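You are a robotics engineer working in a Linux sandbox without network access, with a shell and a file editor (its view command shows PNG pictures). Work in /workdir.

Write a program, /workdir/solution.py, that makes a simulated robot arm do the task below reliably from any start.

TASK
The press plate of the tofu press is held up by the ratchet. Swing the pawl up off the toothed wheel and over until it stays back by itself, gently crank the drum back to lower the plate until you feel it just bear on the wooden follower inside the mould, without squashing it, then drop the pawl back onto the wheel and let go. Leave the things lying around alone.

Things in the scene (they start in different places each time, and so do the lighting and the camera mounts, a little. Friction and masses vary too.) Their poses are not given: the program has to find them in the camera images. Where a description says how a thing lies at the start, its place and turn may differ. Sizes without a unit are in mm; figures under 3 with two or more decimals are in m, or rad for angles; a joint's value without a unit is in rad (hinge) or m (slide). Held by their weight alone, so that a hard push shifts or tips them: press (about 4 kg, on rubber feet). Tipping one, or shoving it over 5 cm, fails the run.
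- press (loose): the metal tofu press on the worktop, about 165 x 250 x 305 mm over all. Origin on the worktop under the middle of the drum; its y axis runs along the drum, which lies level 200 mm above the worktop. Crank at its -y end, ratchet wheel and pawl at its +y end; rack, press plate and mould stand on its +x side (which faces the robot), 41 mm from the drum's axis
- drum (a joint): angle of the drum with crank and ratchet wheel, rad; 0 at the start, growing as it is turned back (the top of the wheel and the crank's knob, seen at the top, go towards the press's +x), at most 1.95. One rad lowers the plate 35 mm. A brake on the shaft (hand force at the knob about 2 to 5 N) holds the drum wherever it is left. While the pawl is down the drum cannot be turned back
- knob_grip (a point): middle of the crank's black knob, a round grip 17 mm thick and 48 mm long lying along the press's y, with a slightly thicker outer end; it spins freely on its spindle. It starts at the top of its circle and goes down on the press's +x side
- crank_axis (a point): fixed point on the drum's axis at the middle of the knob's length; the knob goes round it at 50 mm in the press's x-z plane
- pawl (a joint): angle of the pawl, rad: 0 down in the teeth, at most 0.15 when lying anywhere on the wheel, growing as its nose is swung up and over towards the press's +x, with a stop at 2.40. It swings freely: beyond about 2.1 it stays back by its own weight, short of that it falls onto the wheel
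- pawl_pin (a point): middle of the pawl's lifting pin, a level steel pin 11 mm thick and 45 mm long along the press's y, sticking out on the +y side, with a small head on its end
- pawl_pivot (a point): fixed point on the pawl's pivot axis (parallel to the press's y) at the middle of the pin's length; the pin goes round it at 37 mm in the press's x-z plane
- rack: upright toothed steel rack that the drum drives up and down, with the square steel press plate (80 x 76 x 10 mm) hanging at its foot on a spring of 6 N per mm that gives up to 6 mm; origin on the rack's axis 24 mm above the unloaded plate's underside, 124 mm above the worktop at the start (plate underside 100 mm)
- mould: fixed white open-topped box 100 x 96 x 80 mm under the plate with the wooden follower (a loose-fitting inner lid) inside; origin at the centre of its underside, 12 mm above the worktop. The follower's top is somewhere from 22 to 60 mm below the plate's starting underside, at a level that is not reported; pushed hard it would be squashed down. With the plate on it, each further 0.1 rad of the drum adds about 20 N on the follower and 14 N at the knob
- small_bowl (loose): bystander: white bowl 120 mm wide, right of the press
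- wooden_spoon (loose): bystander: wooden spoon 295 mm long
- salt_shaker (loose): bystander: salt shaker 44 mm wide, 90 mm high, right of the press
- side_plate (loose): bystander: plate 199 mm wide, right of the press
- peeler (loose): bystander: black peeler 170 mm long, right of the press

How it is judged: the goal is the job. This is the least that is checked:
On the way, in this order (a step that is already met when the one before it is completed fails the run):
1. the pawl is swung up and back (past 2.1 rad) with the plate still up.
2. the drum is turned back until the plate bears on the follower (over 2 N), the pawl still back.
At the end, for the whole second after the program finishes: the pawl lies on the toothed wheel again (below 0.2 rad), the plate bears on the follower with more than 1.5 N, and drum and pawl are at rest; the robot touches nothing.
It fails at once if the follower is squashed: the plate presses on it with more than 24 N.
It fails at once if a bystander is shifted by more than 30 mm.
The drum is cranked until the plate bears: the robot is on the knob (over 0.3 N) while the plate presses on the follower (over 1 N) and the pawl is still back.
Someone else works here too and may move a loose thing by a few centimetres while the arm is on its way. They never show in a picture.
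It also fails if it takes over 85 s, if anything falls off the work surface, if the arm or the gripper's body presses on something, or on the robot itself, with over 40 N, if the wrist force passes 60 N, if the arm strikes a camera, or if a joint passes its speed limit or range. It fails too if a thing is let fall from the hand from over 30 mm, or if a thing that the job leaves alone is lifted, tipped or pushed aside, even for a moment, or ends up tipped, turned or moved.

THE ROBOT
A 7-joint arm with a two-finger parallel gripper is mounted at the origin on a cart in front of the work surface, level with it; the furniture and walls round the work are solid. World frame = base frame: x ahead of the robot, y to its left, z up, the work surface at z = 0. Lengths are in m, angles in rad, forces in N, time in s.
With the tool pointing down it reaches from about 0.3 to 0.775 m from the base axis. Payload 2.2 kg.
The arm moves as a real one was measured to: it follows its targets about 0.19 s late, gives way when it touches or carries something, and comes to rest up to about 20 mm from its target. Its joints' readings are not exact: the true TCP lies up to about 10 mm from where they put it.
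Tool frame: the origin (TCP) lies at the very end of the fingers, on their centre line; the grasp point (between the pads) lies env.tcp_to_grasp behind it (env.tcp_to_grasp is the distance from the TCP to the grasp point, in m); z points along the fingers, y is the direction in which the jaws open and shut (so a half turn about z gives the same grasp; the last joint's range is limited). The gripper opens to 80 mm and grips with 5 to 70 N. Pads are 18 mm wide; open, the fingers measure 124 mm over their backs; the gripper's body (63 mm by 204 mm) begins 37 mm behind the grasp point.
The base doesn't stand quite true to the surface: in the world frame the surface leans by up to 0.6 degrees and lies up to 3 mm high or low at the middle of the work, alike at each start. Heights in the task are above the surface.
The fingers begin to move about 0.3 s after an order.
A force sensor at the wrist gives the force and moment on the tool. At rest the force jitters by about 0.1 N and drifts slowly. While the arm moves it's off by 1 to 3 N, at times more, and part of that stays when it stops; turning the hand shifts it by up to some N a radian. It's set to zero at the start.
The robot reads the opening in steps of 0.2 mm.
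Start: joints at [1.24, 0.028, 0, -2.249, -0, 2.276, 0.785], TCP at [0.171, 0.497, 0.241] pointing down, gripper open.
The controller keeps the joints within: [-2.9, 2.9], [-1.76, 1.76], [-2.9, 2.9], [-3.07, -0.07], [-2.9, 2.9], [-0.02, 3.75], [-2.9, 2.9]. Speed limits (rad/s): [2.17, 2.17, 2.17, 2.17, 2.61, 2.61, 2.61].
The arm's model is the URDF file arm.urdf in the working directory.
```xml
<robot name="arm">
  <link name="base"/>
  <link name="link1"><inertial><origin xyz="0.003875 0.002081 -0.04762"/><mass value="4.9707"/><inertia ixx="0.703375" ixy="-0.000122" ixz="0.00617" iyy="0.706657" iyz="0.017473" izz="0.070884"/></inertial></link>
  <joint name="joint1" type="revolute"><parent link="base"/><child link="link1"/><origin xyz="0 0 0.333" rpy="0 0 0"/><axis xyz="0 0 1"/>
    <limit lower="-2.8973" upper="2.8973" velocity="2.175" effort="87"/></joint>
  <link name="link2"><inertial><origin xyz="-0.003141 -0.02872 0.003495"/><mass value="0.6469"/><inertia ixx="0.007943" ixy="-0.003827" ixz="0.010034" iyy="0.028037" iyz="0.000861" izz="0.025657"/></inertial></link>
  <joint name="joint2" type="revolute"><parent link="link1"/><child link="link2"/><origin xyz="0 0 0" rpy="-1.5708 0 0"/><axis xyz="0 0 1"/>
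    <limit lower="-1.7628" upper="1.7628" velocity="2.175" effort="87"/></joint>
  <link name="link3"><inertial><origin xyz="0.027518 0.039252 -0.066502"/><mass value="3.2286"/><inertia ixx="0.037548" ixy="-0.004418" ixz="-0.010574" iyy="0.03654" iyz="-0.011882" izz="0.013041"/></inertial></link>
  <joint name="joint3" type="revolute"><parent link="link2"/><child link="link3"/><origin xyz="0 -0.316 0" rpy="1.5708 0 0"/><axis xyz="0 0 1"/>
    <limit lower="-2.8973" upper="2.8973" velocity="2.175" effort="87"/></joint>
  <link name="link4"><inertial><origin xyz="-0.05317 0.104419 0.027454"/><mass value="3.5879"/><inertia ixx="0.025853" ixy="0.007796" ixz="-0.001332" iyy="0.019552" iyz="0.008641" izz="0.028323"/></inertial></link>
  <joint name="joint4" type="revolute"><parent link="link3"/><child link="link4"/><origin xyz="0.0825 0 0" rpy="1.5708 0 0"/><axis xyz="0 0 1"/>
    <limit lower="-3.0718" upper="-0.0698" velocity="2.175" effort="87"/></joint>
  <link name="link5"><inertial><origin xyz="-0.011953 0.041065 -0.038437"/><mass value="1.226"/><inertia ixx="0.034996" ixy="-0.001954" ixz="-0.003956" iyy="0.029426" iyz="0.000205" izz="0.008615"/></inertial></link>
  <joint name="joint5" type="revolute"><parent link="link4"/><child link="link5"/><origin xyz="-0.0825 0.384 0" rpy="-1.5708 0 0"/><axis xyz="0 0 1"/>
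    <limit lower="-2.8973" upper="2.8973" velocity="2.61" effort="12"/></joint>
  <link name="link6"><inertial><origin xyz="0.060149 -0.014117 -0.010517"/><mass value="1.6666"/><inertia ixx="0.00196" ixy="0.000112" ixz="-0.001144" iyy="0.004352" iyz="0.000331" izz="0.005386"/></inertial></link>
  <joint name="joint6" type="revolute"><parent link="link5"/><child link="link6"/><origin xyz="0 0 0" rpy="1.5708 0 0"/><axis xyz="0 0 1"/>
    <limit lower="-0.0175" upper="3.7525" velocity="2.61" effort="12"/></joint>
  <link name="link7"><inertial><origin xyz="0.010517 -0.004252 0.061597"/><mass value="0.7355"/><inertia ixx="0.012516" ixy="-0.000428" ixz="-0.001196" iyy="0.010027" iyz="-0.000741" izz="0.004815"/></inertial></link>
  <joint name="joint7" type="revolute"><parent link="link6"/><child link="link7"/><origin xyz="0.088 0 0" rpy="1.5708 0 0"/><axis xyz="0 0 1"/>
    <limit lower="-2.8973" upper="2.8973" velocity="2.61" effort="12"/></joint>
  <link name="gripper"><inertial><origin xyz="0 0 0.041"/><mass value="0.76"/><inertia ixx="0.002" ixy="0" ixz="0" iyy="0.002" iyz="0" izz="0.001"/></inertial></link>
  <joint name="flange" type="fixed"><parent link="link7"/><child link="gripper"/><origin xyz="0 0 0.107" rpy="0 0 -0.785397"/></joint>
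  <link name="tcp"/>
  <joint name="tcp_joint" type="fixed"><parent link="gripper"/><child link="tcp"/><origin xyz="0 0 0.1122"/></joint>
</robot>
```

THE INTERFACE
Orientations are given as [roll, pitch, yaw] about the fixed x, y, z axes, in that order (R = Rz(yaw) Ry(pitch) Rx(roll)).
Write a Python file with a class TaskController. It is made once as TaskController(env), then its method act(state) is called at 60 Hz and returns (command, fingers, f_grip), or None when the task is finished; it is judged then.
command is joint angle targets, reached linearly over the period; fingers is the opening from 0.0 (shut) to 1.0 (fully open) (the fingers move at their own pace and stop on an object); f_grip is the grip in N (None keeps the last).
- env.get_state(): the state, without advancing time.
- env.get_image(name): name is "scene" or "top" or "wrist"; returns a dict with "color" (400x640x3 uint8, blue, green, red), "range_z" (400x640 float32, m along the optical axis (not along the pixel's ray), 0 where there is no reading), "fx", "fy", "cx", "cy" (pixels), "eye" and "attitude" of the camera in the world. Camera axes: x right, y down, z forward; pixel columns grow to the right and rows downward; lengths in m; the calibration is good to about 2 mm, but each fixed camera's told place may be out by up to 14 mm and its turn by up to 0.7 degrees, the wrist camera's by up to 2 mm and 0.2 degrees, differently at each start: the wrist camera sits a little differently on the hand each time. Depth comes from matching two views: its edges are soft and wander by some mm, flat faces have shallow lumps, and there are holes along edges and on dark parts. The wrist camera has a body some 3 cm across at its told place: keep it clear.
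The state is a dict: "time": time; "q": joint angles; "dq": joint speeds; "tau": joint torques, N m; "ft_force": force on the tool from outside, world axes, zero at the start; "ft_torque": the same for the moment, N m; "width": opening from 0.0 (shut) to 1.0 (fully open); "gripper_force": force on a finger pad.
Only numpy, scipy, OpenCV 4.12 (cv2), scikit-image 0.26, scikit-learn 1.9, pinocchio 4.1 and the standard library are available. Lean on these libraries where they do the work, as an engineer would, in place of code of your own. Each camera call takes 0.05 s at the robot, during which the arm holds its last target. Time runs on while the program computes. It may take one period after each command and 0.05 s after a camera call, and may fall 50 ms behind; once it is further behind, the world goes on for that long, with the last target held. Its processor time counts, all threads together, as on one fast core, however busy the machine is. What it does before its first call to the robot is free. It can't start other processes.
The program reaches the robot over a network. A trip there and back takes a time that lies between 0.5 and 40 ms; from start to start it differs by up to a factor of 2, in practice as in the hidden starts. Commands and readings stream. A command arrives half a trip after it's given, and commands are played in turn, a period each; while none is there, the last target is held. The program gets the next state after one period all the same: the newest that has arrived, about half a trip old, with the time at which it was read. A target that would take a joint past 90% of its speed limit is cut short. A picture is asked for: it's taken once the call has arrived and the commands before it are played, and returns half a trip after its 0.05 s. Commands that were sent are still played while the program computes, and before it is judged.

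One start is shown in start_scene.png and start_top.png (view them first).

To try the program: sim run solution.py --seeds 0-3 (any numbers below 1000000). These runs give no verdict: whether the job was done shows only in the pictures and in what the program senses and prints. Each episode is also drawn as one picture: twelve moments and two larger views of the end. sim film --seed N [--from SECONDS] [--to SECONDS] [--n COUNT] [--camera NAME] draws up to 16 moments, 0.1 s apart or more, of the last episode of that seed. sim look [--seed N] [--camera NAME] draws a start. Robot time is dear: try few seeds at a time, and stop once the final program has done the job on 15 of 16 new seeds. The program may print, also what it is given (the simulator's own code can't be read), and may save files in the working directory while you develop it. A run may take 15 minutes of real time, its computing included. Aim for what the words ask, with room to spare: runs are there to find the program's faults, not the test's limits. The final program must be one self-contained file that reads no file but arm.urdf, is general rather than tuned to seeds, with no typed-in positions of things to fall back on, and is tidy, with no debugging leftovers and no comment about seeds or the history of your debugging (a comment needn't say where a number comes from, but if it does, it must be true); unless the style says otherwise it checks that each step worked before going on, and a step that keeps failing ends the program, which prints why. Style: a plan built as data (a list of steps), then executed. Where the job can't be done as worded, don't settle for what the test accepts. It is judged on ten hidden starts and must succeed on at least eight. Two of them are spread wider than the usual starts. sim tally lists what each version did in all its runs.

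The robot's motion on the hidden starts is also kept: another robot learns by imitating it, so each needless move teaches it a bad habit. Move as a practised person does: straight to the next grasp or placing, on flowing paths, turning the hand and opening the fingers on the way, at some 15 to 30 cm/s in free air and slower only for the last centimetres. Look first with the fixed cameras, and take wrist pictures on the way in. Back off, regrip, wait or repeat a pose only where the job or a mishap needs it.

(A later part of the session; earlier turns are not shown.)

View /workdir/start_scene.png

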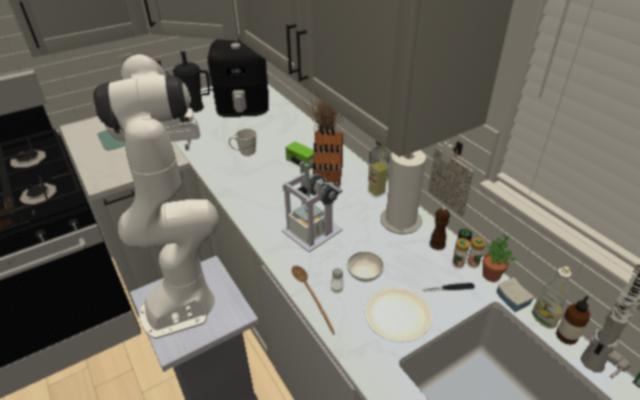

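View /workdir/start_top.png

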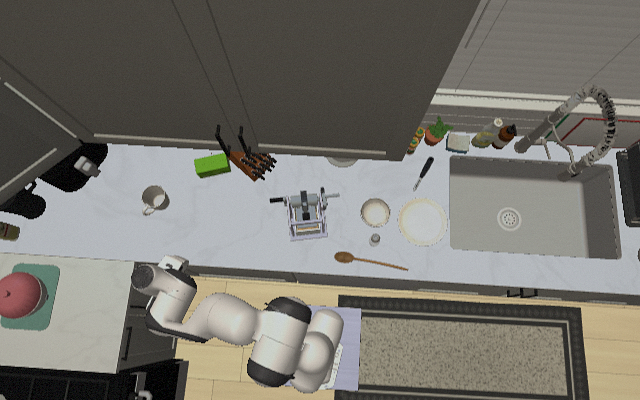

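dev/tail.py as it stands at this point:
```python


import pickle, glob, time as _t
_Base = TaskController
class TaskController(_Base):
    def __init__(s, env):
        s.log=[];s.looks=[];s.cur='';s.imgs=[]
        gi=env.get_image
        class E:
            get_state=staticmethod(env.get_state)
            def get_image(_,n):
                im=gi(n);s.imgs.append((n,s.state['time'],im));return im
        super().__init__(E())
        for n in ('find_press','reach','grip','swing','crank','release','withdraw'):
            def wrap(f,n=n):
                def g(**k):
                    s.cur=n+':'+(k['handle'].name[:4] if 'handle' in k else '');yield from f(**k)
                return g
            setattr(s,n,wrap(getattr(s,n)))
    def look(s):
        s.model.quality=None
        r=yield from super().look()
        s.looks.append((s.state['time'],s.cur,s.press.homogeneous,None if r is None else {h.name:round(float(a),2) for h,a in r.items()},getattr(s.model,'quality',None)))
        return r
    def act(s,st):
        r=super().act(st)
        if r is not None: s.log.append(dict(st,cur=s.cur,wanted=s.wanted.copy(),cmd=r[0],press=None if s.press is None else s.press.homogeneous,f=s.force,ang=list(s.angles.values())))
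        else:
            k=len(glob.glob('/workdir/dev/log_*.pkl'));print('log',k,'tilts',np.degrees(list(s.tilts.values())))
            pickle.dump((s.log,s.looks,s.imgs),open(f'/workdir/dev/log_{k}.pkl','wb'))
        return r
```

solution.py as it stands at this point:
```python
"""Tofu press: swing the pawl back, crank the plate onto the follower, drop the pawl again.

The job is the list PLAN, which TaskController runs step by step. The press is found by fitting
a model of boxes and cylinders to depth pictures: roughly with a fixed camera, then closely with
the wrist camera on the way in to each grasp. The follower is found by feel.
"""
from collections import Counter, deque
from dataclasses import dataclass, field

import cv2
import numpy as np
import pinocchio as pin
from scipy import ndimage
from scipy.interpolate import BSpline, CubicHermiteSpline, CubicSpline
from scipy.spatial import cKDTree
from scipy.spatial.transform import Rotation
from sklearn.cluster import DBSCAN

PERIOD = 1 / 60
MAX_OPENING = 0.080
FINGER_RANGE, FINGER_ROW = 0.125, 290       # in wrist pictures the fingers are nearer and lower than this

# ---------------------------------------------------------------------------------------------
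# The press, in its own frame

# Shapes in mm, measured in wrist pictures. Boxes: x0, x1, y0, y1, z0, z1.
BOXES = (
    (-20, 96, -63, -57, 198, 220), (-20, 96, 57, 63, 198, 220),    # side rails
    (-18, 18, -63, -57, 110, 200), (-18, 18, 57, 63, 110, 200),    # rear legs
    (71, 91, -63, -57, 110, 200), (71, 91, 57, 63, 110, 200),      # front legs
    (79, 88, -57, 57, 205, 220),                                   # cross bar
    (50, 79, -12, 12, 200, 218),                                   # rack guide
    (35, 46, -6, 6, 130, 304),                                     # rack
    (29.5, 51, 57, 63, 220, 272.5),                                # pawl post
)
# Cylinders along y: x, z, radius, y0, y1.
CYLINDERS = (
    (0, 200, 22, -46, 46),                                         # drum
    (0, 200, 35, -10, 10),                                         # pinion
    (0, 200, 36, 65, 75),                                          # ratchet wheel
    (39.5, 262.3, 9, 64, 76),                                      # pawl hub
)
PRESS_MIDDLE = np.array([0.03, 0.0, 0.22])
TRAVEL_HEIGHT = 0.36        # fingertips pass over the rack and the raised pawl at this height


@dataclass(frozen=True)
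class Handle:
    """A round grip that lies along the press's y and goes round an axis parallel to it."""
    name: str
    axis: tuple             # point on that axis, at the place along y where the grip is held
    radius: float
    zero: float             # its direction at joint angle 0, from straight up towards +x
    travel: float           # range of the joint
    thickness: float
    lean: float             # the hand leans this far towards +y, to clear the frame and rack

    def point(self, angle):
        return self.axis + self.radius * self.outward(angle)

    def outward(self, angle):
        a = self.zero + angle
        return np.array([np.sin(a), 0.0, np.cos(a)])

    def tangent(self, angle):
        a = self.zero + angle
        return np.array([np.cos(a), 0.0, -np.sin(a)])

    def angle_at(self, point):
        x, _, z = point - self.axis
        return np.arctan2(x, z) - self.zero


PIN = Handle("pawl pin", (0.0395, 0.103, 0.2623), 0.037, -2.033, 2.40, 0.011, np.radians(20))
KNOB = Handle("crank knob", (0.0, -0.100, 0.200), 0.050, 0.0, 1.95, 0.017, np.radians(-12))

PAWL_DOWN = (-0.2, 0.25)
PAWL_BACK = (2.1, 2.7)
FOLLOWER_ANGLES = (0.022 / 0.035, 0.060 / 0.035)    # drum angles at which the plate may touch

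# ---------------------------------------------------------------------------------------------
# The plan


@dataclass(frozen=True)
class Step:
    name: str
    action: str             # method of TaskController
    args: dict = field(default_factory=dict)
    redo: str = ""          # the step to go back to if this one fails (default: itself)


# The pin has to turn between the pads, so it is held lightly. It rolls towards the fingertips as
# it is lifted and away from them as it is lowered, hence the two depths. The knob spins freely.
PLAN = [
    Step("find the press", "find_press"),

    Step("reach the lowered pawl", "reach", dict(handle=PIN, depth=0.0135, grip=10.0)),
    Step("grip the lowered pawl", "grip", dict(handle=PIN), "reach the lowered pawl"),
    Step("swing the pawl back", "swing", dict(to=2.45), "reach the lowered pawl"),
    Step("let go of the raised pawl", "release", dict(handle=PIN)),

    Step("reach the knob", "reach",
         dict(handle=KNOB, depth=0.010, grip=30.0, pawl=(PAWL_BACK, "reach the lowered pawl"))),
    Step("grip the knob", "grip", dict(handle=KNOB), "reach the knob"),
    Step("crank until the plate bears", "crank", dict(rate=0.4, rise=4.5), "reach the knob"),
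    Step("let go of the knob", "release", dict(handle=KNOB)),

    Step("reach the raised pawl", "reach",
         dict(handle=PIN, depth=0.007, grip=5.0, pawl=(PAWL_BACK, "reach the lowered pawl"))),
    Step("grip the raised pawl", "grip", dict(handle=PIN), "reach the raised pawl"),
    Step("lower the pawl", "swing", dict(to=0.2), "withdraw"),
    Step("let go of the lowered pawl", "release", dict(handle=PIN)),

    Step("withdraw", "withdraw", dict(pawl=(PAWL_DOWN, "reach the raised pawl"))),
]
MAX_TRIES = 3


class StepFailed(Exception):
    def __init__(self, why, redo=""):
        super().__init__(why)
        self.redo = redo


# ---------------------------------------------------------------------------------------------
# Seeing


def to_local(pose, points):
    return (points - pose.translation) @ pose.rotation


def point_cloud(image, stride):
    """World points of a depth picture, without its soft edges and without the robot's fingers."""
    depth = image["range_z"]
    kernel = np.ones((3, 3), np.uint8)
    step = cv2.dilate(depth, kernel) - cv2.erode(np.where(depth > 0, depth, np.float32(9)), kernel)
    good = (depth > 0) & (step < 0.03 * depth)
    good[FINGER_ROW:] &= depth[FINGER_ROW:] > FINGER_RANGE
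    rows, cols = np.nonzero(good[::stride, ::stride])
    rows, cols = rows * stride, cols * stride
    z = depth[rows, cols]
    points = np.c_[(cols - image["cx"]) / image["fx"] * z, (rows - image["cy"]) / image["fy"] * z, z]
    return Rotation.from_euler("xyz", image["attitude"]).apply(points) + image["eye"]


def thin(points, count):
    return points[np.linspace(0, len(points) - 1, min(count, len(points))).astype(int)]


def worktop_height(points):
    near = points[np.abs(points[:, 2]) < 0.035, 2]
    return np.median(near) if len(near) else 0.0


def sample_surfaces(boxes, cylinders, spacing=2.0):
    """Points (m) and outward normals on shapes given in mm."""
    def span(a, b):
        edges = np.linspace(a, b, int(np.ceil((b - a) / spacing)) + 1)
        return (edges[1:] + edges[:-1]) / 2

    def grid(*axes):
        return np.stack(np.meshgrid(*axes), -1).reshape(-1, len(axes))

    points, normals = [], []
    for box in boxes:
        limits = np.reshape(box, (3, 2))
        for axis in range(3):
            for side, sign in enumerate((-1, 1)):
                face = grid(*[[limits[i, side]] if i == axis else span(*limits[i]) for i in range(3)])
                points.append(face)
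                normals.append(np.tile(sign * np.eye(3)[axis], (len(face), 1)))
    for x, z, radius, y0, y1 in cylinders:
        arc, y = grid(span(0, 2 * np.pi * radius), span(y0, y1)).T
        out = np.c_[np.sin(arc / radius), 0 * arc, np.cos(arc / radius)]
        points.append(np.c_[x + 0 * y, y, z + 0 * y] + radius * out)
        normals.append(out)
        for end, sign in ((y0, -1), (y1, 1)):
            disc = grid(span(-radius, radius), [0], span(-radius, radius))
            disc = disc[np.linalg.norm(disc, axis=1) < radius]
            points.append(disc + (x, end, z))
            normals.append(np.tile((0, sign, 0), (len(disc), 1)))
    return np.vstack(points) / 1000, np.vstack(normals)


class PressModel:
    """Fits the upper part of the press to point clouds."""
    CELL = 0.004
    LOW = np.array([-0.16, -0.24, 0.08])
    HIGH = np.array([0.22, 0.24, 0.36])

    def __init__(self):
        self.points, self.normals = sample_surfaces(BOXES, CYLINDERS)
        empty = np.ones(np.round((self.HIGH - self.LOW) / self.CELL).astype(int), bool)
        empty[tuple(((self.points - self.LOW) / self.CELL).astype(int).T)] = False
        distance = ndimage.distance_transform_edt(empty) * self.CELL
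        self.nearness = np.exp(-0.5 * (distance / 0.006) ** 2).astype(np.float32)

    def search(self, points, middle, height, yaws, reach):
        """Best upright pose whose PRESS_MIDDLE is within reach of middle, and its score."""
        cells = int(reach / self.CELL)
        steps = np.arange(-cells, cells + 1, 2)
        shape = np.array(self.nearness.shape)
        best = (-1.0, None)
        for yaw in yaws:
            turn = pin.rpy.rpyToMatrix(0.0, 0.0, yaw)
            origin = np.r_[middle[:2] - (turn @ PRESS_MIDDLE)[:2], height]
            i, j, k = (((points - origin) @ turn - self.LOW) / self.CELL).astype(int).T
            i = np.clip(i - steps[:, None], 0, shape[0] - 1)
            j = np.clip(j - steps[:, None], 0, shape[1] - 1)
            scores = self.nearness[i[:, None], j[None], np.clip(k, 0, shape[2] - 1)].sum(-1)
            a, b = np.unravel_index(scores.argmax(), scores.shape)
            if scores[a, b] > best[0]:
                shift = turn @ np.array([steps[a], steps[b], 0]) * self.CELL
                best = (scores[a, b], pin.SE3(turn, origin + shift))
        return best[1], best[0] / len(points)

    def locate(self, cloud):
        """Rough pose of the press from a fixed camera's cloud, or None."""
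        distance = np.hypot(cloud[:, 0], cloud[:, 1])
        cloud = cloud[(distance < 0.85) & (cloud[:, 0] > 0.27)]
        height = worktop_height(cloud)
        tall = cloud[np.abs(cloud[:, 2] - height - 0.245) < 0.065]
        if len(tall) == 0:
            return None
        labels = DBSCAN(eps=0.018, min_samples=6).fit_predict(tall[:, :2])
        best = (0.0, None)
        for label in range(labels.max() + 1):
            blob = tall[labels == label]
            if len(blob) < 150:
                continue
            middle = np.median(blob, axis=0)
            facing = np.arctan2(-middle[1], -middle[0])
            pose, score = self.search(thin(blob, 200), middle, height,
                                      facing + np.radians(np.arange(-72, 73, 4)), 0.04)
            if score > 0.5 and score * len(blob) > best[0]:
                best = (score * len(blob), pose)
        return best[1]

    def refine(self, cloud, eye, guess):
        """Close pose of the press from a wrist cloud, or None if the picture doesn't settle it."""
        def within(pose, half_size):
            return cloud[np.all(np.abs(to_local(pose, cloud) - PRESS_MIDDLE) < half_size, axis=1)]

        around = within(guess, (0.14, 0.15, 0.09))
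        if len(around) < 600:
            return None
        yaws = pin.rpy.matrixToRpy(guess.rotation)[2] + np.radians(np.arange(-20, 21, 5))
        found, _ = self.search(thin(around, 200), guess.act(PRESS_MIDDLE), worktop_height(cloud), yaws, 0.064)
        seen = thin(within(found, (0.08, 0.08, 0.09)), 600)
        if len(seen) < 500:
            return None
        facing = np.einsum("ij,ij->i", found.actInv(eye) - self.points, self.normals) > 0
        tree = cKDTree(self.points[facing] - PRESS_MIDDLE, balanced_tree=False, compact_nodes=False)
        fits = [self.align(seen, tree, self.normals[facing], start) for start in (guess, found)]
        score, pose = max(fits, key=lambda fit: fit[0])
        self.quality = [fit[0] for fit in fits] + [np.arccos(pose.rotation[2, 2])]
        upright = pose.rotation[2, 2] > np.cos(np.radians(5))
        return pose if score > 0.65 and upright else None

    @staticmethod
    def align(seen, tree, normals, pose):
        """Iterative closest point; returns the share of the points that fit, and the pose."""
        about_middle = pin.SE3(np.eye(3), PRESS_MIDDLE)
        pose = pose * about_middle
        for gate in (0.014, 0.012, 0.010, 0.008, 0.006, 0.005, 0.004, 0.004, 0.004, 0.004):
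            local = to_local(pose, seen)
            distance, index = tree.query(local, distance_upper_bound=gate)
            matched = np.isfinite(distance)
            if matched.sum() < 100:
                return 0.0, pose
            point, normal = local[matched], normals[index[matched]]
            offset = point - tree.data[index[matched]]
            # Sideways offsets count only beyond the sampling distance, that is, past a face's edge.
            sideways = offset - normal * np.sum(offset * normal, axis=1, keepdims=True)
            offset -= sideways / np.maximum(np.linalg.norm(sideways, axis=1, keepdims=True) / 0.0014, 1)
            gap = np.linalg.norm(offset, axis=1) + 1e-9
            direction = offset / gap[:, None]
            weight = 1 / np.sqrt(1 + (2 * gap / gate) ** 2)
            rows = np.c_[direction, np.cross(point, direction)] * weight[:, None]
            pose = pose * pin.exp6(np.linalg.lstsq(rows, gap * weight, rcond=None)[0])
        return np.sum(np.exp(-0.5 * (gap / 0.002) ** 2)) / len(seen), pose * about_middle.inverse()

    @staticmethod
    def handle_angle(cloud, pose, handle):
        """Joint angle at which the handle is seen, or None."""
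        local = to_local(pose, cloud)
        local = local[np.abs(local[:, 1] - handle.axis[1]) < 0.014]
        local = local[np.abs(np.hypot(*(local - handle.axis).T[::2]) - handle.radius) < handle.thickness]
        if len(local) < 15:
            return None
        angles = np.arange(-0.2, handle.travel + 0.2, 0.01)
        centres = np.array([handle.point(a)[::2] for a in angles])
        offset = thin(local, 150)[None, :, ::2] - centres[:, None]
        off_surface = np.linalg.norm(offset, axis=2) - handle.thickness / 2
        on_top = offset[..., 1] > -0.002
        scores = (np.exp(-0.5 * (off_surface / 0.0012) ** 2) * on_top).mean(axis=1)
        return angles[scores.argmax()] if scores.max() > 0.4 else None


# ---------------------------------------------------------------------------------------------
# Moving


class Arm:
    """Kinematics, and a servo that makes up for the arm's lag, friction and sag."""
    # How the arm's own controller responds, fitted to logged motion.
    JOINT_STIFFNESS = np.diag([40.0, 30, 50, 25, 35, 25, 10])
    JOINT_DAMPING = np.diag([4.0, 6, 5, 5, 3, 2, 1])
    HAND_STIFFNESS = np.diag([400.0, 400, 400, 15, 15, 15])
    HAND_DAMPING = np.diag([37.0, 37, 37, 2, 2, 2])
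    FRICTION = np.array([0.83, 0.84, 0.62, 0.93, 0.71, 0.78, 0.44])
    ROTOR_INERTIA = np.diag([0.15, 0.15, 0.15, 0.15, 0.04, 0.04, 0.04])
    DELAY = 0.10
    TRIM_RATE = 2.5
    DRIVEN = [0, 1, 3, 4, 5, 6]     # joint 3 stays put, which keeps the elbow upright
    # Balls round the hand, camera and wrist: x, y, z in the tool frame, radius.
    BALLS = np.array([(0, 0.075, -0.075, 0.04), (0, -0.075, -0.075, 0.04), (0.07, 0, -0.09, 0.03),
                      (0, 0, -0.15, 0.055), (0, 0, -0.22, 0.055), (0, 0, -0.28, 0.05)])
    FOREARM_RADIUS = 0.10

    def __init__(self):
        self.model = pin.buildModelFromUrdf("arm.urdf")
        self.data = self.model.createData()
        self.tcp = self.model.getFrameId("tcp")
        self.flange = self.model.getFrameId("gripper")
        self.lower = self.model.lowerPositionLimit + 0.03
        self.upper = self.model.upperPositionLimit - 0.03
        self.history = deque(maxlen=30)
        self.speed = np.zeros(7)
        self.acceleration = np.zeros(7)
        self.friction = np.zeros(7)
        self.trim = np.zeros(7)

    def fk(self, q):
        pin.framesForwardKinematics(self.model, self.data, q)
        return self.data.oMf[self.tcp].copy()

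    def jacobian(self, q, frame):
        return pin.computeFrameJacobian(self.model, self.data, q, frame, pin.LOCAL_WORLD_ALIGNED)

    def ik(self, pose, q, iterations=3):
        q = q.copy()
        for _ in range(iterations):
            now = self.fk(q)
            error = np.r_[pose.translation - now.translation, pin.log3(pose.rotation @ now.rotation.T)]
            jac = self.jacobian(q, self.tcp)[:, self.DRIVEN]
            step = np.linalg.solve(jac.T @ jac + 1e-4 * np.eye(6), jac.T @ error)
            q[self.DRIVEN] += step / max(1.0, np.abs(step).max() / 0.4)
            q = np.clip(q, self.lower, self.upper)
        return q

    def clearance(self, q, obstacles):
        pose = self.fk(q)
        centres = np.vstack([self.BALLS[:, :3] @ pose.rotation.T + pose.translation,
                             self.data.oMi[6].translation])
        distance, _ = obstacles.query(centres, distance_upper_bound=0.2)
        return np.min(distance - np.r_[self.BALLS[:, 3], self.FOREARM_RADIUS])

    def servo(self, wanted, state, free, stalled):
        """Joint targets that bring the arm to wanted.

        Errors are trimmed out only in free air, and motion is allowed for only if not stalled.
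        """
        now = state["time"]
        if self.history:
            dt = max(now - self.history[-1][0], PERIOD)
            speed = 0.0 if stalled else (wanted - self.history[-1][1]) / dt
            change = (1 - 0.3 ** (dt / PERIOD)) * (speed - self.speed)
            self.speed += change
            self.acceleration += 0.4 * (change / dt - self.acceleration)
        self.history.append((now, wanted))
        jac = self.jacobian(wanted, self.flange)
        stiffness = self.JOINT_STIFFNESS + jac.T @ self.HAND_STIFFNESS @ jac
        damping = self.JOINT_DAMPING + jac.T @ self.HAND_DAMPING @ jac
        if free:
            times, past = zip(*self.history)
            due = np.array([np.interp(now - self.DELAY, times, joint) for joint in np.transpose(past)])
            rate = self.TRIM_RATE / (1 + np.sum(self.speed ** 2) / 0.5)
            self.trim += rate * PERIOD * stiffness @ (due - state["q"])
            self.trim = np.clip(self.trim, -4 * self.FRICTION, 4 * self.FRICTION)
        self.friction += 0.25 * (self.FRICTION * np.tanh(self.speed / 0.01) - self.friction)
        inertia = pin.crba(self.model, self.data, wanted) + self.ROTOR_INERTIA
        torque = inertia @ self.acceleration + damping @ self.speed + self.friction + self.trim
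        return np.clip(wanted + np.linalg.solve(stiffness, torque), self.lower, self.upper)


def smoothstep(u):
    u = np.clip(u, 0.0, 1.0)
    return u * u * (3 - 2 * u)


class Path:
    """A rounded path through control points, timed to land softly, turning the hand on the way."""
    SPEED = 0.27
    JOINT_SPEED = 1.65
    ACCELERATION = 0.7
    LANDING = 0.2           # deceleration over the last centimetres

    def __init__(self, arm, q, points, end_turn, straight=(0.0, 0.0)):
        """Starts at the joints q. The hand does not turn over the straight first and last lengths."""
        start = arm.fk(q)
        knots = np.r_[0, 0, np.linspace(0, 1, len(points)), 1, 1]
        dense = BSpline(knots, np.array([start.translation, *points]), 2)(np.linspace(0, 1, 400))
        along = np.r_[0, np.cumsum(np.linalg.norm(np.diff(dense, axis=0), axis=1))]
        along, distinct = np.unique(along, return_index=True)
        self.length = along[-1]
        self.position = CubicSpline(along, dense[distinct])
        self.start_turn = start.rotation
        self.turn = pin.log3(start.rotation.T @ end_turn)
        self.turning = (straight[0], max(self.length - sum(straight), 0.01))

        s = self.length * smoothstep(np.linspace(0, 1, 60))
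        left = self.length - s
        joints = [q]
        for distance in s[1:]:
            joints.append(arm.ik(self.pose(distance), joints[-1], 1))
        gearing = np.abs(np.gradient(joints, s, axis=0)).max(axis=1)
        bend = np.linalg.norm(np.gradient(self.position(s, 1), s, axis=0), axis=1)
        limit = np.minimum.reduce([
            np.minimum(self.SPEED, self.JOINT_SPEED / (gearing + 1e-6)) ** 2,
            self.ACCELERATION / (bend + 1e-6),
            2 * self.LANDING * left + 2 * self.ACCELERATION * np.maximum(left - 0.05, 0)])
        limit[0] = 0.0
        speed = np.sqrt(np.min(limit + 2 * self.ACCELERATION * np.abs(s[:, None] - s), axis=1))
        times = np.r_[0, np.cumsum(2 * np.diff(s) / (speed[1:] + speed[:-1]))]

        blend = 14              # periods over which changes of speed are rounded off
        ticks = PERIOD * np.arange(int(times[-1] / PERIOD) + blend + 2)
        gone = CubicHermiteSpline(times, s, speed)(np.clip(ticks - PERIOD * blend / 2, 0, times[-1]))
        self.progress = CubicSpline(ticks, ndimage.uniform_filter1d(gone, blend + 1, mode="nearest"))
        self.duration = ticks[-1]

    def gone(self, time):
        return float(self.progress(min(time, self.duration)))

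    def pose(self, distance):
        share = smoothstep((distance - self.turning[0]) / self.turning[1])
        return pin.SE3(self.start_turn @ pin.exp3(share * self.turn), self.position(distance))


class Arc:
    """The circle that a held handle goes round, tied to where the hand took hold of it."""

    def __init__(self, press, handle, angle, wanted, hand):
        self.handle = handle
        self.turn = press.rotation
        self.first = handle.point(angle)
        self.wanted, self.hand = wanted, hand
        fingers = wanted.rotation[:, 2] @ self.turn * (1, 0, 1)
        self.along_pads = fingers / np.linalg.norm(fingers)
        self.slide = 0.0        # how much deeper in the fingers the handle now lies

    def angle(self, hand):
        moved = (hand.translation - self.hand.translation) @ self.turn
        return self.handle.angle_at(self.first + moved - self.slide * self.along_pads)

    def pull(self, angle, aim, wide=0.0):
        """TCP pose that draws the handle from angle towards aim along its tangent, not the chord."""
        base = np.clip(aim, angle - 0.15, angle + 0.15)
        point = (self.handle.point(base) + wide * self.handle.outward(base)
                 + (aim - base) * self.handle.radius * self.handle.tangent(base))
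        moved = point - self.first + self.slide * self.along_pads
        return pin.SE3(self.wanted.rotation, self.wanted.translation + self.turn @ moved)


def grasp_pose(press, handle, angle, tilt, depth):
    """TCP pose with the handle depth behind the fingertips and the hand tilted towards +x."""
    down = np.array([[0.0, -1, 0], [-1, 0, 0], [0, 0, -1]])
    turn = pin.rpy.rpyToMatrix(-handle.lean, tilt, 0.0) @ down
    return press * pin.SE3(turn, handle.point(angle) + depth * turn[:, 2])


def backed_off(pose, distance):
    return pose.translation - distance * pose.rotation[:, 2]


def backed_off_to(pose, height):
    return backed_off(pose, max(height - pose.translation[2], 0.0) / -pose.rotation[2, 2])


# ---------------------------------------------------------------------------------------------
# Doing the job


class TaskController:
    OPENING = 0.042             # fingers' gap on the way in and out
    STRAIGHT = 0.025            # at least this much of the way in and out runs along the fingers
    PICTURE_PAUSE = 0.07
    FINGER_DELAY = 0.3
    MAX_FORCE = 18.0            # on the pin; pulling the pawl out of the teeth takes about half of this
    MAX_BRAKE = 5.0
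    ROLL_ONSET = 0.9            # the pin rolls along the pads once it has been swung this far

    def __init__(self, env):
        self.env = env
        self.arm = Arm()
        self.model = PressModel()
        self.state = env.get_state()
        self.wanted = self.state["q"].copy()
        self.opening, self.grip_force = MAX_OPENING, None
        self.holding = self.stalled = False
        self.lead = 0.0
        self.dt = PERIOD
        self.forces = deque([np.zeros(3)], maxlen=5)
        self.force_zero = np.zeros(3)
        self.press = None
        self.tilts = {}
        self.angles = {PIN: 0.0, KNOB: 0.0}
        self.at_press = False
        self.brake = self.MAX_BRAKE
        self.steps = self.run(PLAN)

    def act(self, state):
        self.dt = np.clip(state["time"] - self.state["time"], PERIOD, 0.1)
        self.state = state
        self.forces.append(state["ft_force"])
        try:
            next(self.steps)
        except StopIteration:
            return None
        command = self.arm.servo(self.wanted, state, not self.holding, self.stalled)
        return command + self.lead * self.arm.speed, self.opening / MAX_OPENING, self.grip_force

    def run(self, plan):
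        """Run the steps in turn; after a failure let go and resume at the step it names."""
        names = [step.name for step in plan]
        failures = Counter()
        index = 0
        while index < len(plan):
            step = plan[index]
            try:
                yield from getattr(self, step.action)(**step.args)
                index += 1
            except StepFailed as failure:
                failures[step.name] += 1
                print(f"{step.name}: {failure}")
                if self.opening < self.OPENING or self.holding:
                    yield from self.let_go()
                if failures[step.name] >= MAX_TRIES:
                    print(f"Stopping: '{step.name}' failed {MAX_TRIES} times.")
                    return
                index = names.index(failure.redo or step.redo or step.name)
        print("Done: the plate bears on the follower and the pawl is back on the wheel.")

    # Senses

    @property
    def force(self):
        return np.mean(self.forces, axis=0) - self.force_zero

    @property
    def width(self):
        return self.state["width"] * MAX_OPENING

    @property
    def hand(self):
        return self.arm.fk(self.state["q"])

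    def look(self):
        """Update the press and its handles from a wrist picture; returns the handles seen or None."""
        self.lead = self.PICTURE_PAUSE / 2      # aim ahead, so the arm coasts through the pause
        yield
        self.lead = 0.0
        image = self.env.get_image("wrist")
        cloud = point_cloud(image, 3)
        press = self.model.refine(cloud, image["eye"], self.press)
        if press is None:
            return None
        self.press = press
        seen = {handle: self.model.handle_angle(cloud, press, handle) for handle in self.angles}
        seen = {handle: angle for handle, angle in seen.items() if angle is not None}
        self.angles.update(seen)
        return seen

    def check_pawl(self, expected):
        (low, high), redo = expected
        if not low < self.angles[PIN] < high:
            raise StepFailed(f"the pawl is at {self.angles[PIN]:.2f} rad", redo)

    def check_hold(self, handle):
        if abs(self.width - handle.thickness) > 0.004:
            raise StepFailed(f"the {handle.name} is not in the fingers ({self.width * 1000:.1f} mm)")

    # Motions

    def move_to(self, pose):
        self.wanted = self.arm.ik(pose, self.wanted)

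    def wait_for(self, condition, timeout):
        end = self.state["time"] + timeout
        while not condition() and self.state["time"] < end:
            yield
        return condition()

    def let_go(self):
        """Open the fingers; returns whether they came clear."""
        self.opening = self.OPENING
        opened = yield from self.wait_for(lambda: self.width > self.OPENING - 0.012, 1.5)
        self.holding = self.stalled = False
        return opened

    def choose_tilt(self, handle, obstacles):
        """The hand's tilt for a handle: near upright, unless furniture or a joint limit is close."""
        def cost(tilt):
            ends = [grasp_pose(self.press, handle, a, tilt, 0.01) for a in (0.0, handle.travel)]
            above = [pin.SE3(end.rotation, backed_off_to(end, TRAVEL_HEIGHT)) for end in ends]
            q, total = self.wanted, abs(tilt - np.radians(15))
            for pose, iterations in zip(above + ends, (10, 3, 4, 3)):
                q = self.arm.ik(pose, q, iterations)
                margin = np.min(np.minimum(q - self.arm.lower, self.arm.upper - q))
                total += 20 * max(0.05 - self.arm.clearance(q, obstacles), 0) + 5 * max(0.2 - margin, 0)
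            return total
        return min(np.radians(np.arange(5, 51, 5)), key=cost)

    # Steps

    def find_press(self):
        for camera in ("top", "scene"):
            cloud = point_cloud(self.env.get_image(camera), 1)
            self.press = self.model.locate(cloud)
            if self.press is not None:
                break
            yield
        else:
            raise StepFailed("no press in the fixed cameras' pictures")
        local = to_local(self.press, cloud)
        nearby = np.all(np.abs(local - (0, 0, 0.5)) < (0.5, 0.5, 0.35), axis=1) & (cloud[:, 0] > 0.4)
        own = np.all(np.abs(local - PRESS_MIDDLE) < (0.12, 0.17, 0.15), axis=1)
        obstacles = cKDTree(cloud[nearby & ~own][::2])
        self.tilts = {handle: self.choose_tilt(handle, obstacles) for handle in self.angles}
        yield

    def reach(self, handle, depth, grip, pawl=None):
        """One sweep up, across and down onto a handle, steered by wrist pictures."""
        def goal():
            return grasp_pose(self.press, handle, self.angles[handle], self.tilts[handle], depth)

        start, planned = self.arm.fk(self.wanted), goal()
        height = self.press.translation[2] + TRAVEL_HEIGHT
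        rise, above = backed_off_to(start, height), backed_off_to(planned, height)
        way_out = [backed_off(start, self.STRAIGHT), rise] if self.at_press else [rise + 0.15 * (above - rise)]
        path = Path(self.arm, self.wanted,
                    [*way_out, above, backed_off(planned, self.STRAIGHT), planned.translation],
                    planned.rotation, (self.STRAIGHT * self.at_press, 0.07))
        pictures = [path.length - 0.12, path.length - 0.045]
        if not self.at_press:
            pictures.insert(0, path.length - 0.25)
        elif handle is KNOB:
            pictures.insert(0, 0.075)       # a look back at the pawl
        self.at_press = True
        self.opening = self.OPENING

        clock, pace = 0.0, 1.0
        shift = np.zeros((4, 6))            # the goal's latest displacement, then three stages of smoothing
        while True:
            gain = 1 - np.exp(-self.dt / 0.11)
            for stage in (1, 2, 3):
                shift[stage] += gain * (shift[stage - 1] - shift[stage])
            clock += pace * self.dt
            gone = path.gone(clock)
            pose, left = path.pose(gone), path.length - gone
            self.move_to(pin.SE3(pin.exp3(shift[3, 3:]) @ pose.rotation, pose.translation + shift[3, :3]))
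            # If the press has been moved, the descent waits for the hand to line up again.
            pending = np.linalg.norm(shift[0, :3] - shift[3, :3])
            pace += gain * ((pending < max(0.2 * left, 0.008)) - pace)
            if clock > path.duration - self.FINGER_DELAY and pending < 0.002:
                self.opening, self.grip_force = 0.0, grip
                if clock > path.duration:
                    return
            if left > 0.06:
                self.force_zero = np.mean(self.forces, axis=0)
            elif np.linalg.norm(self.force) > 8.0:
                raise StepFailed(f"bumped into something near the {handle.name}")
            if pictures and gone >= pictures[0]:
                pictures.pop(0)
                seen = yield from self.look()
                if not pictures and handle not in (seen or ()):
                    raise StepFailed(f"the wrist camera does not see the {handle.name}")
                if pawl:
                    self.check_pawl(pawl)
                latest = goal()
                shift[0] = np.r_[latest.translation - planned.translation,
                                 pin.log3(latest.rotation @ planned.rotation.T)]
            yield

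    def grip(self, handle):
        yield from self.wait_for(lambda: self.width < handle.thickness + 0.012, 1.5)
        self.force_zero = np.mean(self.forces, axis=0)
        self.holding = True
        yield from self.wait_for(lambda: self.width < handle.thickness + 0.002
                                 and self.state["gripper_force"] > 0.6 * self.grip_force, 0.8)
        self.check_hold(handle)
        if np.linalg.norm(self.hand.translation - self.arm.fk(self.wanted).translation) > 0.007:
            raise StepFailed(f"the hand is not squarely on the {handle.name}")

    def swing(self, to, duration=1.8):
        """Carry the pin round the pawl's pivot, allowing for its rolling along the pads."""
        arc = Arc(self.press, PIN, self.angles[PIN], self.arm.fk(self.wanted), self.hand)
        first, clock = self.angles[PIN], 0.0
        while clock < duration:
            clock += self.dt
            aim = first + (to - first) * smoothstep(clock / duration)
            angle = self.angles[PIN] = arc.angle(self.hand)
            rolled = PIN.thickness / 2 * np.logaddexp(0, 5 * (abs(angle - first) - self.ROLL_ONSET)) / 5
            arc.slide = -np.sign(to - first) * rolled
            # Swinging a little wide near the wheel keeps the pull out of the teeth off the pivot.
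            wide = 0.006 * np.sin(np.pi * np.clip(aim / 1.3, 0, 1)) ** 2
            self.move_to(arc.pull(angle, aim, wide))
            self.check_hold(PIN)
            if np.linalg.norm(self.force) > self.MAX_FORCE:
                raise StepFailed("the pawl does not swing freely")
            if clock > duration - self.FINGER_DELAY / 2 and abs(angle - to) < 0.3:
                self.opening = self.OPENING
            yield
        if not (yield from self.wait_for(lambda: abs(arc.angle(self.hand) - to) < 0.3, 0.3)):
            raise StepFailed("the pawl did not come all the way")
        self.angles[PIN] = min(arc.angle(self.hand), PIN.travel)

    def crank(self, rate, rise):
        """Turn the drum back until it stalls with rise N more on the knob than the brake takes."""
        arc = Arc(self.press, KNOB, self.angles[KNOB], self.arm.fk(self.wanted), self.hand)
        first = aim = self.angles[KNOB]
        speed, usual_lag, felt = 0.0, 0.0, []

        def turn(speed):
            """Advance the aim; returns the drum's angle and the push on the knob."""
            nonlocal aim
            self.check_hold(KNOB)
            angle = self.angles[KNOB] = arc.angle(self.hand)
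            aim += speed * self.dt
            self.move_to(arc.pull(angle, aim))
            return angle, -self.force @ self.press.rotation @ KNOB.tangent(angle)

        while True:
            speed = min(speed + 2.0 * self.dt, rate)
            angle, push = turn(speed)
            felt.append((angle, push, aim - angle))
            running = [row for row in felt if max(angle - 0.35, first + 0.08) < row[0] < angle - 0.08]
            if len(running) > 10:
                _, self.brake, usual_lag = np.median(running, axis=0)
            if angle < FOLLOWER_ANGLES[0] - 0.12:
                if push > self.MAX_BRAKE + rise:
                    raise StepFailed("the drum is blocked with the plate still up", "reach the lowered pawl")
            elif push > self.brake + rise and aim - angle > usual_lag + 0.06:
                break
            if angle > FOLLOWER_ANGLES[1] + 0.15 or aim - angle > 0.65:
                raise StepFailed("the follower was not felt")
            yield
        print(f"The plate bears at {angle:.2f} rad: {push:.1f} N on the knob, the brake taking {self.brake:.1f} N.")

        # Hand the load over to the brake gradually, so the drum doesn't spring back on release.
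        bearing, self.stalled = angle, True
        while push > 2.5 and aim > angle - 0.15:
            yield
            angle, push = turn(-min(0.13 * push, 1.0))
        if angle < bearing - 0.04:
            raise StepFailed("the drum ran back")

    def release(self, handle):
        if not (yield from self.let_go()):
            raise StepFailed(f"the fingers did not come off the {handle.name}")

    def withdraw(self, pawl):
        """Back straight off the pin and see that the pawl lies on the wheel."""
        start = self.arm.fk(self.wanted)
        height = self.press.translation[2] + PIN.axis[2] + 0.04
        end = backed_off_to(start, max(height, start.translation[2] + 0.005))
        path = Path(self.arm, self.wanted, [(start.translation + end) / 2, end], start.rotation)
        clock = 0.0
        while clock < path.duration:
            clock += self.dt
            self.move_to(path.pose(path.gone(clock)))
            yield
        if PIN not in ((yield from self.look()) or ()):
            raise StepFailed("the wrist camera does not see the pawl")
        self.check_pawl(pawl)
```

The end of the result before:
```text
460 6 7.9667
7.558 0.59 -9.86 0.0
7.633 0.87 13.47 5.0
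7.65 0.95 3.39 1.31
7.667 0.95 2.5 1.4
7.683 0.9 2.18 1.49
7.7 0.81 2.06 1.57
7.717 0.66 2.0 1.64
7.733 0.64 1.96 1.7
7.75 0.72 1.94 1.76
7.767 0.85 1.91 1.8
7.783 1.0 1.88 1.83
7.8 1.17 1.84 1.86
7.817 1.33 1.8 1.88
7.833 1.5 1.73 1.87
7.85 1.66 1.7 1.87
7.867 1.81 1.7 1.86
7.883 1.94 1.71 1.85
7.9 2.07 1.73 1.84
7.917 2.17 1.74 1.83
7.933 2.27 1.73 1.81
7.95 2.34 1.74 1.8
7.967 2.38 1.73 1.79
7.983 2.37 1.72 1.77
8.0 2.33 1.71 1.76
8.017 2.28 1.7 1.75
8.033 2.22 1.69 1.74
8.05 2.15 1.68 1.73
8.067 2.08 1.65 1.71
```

```bash
cd /workdir; python - <<'E'
exec(open('dev/ed.py').read())
import re
rep("JOINT_SPEED = 1.65","JOINT_SPEED = 1.55")
rep("depth=0.0135, grip=10.0","depth=0.015, grip=10.0");rep("depth=0.007, grip=5.0","depth=0.009, grip=5.0")
rep("dict(to=2.45)","dict(to=2.5, wide=0.006)");rep("dict(to=0.2)","dict(to=0.25, wide=-0.003)")
rep("    PICTURE_PAUSE = 0.07\n","");rep("        self.lead = 0.0\n        self.dt = PERIOD\n","")
rep('''        self.dt = np.clip(state["time"] - self.state["time"], PERIOD, 0.1)\n''',"")
rep("command + self.lead * self.arm.speed,","command,")
between("        self.lead = self.PICTURE",'        image = self.env.get_image("wrist")',"")
s=s.replace("self.dt","PERIOD")
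between("        if self.history:\n","        self.history.append",'''        if self.history:
            speed = 0.0 if stalled else (wanted - self.history[-1][1]) / PERIOD
            change = 0.7 * (speed - self.speed)
            self.speed += change
            self.acceleration += 0.4 * (change / PERIOD - self.acceleration)
''')
between("    def reach(","    def grip(",'''    def reach(self, handle, depth, grip, pawl=None):
        """One sweep up, across and down onto a handle, steered by wrist pictures.

        The fingers are told to close during the last millimetres.
        """
        def goal():
            return grasp_pose(self.press, handle, self.angles[handle], self.tilts[handle], depth)

        planned = goal()
        path = self.path_to(planned, again=self.last_handle is handle)
        pictures = [0.12, 0.05, self.LAST_LOOK]     # distances short of the goal
        if self.last_handle is None:
            pictures.insert(0, 0.25)
        elif self.last_handle is handle:
            pictures = [min(0.12, path.length / 2), self.LAST_LOOK]
        elif handle is KNOB:
            pictures.insert(0, path.length - 0.075)     # a look back at the pawl
        self.last_handle, self.opening = handle, self.OPENING

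        clock, pace, located = 0.0, 1.0, False
        shift = np.zeros((4, 6))        # the goal's latest displacement, then three stages of smoothing
        while True:
            left = path.length - path.gone(clock)
            if pictures and left <= pictures[0]:
                pictures.pop(0)
                before = goal()
                seen = self.look()
                latest = goal()
                if pictures:
                    located = handle in (seen or ())
                    if pawl:
                        self.check_pawl(pawl)
                    if len(pictures) == 1 and not located:
                        raise StepFailed(f"the wrist camera does not see the {handle.name}")
                    shift[0] = np.r_[latest.translation - planned.translation,
                                     pin.log3(latest.rotation @ planned.rotation.T)]
                elif seen is None or np.linalg.norm(latest.translation - before.translation) > 0.007:
                    raise StepFailed("the press has moved")

            for stage in (1, 2, 3):
                shift[stage] += 0.14 * (shift[stage - 1] - shift[stage])
            # After a big displacement the descent waits for the hand to line up again.
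            pending = np.linalg.norm(shift[0, :3] - shift[3, :3])
            pace += 0.14 * ((pending < max(0.2 * left, 0.006)) - pace)
            clock += pace * PERIOD
            pose = path.pose(path.gone(clock))
            self.move_to(pin.SE3(pin.exp3(shift[3, 3:]) @ pose.rotation, pose.translation + shift[3, :3]))

            if left > 0.06:
                self.force_zero = np.mean(self.forces, axis=0)
            elif np.linalg.norm(self.force) > 8.0:
                raise StepFailed(f"bumped into something near the {handle.name}")
            if not pictures and clock > path.duration - self.FINGER_DELAY and pending < 0.002:
                self.opening, self.grip_force = 0.0, grip
                if clock > path.duration:
                    return
            yield

''')
s=s.replace("clock, pace, located = 0.0, 1.0, False","clock, pace = 0.0, 1.0").replace("                    located = handle in (seen or ())\n","").replace("and not located:","and handle not in (seen or ()):")
rep("        self.at_press = False\n","        self.last_handle = None\n")
rep("    FINGER_DELAY = 0.3\n","    LAST_LOOK = 0.009           # this far from a grasp, see that the press is still where it was\n    FINGER_DELAY = 0.3\n")
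rep("    def choose_tilt(",'''    def path_to(self, goal, again):
        """The way to a grasp: over the press, or only just clear of the handle for another try."""
        start = self.arm.fk(self.wanted)
        height = self.press.translation[2] + TRAVEL_HEIGHT
        if again:
            height = min(height, goal.translation[2] + 0.075)
        rise, above = backed_off_to(start, height), backed_off_to(goal, height)
        way_in = [above, backed_off(goal, self.STRAIGHT), goal.translation]
        if self.last_handle is None:
            return Path(self.arm, self.wanted, [rise + 0.15 * (above - rise), *way_in], goal.rotation, (0, 0.07))
        clear = min(self.STRAIGHT, np.linalg.norm(rise - start.translation) / 2)
        return Path(self.arm, self.wanted, [backed_off(start, clear), rise, *way_in], goal.rotation, (clear, 0.07))

    def choose_tilt(''')
rep('''    def check_hold(self, handle):
        if abs(self.width - handle.thickness) > 0.004:''','''    def check_hold(self, handle):
        if not -0.004 < self.width - handle.thickness < 0.002:''')
between("    def swing(","    def crank(",'''    def swing(self, to, wide, duration=1.8):
        """Carry the pin round the pawl's pivot, allowing for its rolling along the pads.

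        Near the wheel the hand swings wide of the circle, or inside it. That chooses the pad on
        which the pin rolls, so that it rolls deeper into the fingers rather than out of them.
        """
        arc = Arc(self.press, PIN, self.angles[PIN], self.arm.fk(self.wanted), self.hand)
        first, clock = self.angles[PIN], 0.0
        while clock < duration:
            clock += PERIOD
            aim = first + (to - first) * smoothstep(clock / duration)
            angle = self.angles[PIN] = arc.angle(self.hand)
            rolled = PIN.thickness / 2 * np.logaddexp(0, 5 * (abs(angle - first) - self.ROLL_ONSET)) / 5
            arc.slide = -np.sign(to - first) * rolled
            self.move_to(arc.pull(angle, aim, wide * np.sin(np.pi * np.clip(aim / 1.3, 0, 1)) ** 2))
            self.check_hold(PIN)
            force = np.linalg.norm(self.force)
            if to < angle < to + 0.35 and to < first and force > 7.0:
                break       # felt the wheel
            if force > self.MAX_FORCE:
                raise StepFailed("the pawl does not swing freely")
            if clock > duration - self.FINGER_DELAY / 2 and abs(angle - to) < 0.3:
                self.opening = self.OPENING
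            yield
        if not (yield from self.wait_for(lambda: abs(arc.angle(self.hand) - to) < 0.35, 0.3)):
            raise StepFailed("the pawl did not come all the way")
        self.angles[PIN] = min(arc.angle(self.hand), PIN.travel)

''')
rep("((yield from self.look()) or ())","(self.look() or ())")
save()
E
sed -i 's/r=yield from super().look()/r=super().look()/' dev/tail.py
OMP_NUM_THREADS=1 python dev/mock.py .51 .155 8 | sed -n '18,44p;62,92p;$p'
```

```text
1.76 [164.1 -98.6 362.8] [-0.3  0.4 -0.7] 269
1.86 [153.5 -73.9 363.2] [-0.2  0.4 -0.8] 269
1.96 [142.8 -49.2 363.0] [-0.0  0.3 -0.9] 269
2.06 [132.5 -24.5 362.8] [ 0.6  0.3 -0.7] 267
2.16 [122.1   0.0 361.9] [ 1.4  0.4 -0.8] 267
2.32 [103.8  38.7 359.1] [ 0.5  2.0 -1.3] 265
2.42 [ 93.1  58.1 356.7] [-4.8 10.5 -2.4] 177
2.52 [ 84.2  70.9 353.7] [-3.3  2.4 -1.8] 154
2.62 [ 75.7  85.2 349.4] [-1.5 -2.7 -0.9] 195
2.72 [ 65.6 103.1 343.6] [-0.2 -3.1  0.1] 223
2.88 [ 48.2 127.2 329.3] [-0.9  0.9 -0.0] 178
2.98 [ 39.7 132.9 318.6] [-4.6  3.4 -5.1] 129
3.08 [ 33.1 132.5 307.3] [-2.4  3.2 -2.0] 148
3.18 [ 26.2 123.3 294.9] [-2.1  0.7  1.4] 185
3.34 [ 17.2 110.3 271.5] [-1.8 -3.8 -1.5] 148
3.44 [ 14.2 107.3 261.1] [-1.5 -3.9 -4.9] 83
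3.54 [ 11.6 106.1 255.0] [ 0.3 -1.2 -1.4] 60
3.64 [  9.0 104.4 249.9] [1.5 0.4 1.4] 60
3.8 [  5.4 100.9 242.0] [1.9 0.3 2.4] 53
3.9 [  3.9  99.2 238.3] [ 1.2 -0.5  0.6] 34
4.0 [  2.7  98.3 236.1] [ 1.4 -0.3  1.1] 20
4.1 [  2.1  98.0 234.9] [ 1.3 -0.2  1.2] 8
4.2 [  2.1  98.0 234.4] [ 1.5 -0.1  1.0] 1
4.3 [  2.1  98.0 234.4] [ 1.5 -0.1  1.0] 0
4.4 [  2.1  98.0 234.4] [ 1.5 -0.1  1.0] 0
4.5 [  2.1  98.0 234.4] [ 1.5 -0.1  1.0] 0
4.6 [  2.1  98.0 234.4] [ 1.5 -0.1  1.0] 0
6.4 [ 51.9 103.7 297.3] [-2.3 -0.6 -2.7] 155
6.5 [ 58.9 110.4 313.2] [-2.0  0.5 -0.9] 205
6.6 [ 66.9 117.4 329.9] [-0.5  1.8  1.7] 178
6.7 [ 73.2 121.1 342.5] [0.9 3.2 2.7] 117
6.86 [ 75.7 103.7 353.9] [ 2.2 -1.9  4.2] 183
6.96 [ 73.6  88.2 356.2] [ 1.2 -5.3  2.9] 149
7.06 [ 70.5  71.8 358.0] [ 1.0 -1.4  1.3] 188
7.16 [ 67.3  51.7 359.4] [1.6 0.0 0.7] 214
7.26 [ 62.7  30.8 360.2] [1.0 0.3 0.6] 214
7.36 [ 56.7   9.9 360.6] [-0.5  0.9  0.6] 221
7.46 [ 51.6 -12.7 360.0] [-0.8  1.6  0.2] 245
7.56 [ 45.7 -37.9 359.1] [-1.0  1.5  0.7] 270
7.66 [ 38.9 -64.5 356.4] [-1.3  0.6  1.3] 275
7.82 [  27.1 -100.4  344.9] [-2.5 -1.6  1.3] 208
7.92 [  20.9 -112.0  334.4] [-6.2 -7.4 -5.0] 132
8.02 [  17.4 -114.3  324.0] [-3.9 -0.9 -2.9] 112
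8.12 [  13.5 -113.2  312.9] [-2.9  0.3  1.7] 134
8.28 [   8.7 -105.5  289.1] [-0.9  2.5  2.9] 164
8.38 [   7.4 -102.2  275.7] [-0.8  4.5 -5.0] 106
8.48 [   6.1 -101.4  267.5] [ 0.9  2.9 -1.8] 69
8.58 [   4.6 -100.9  261.2] [1.9 1.3 1.3] 63
8.74 [  1.7 -99.4 251.9] [2.0 0.3 3.0] 58
8.84 [  0.3 -98.4 247.0] [1.1 0.9 0.2] 42
8.94 [ -0.6 -97.6 243.8] [1.3 0.8 0.8] 27
9.04 [ -1.0 -97.3 242.0] [1.3 0.8 0.8] 12
9.14 [ -1.0 -97.3 241.3] [1.5 0.6 0.7] 3
9.24 [ -0.9 -97.6 241.3] [1.6 0.3 0.7] 3
9.34 [ -0.8 -97.8 241.3] [1.7 0.1 0.7] 2
9.44 [ -0.8 -97.9 241.3] [ 1.8 -0.0  0.7] 1
9.54 [ -0.8 -98.0 241.3] [ 1.8 -0.1  0.7] 0
9.64 [ -0.7 -98.1 241.3] [ 0.8 -0.2  0.8] 5
(0.51, 0.155, 8.0) tilt [25.0 15.0] T15.9 maxerr 13.9 end [1.8 1.9 1.7] dq 1.63 obs 45 hand 12 fing 13 margin 0.34 q5 0.91 q6 2.66
```

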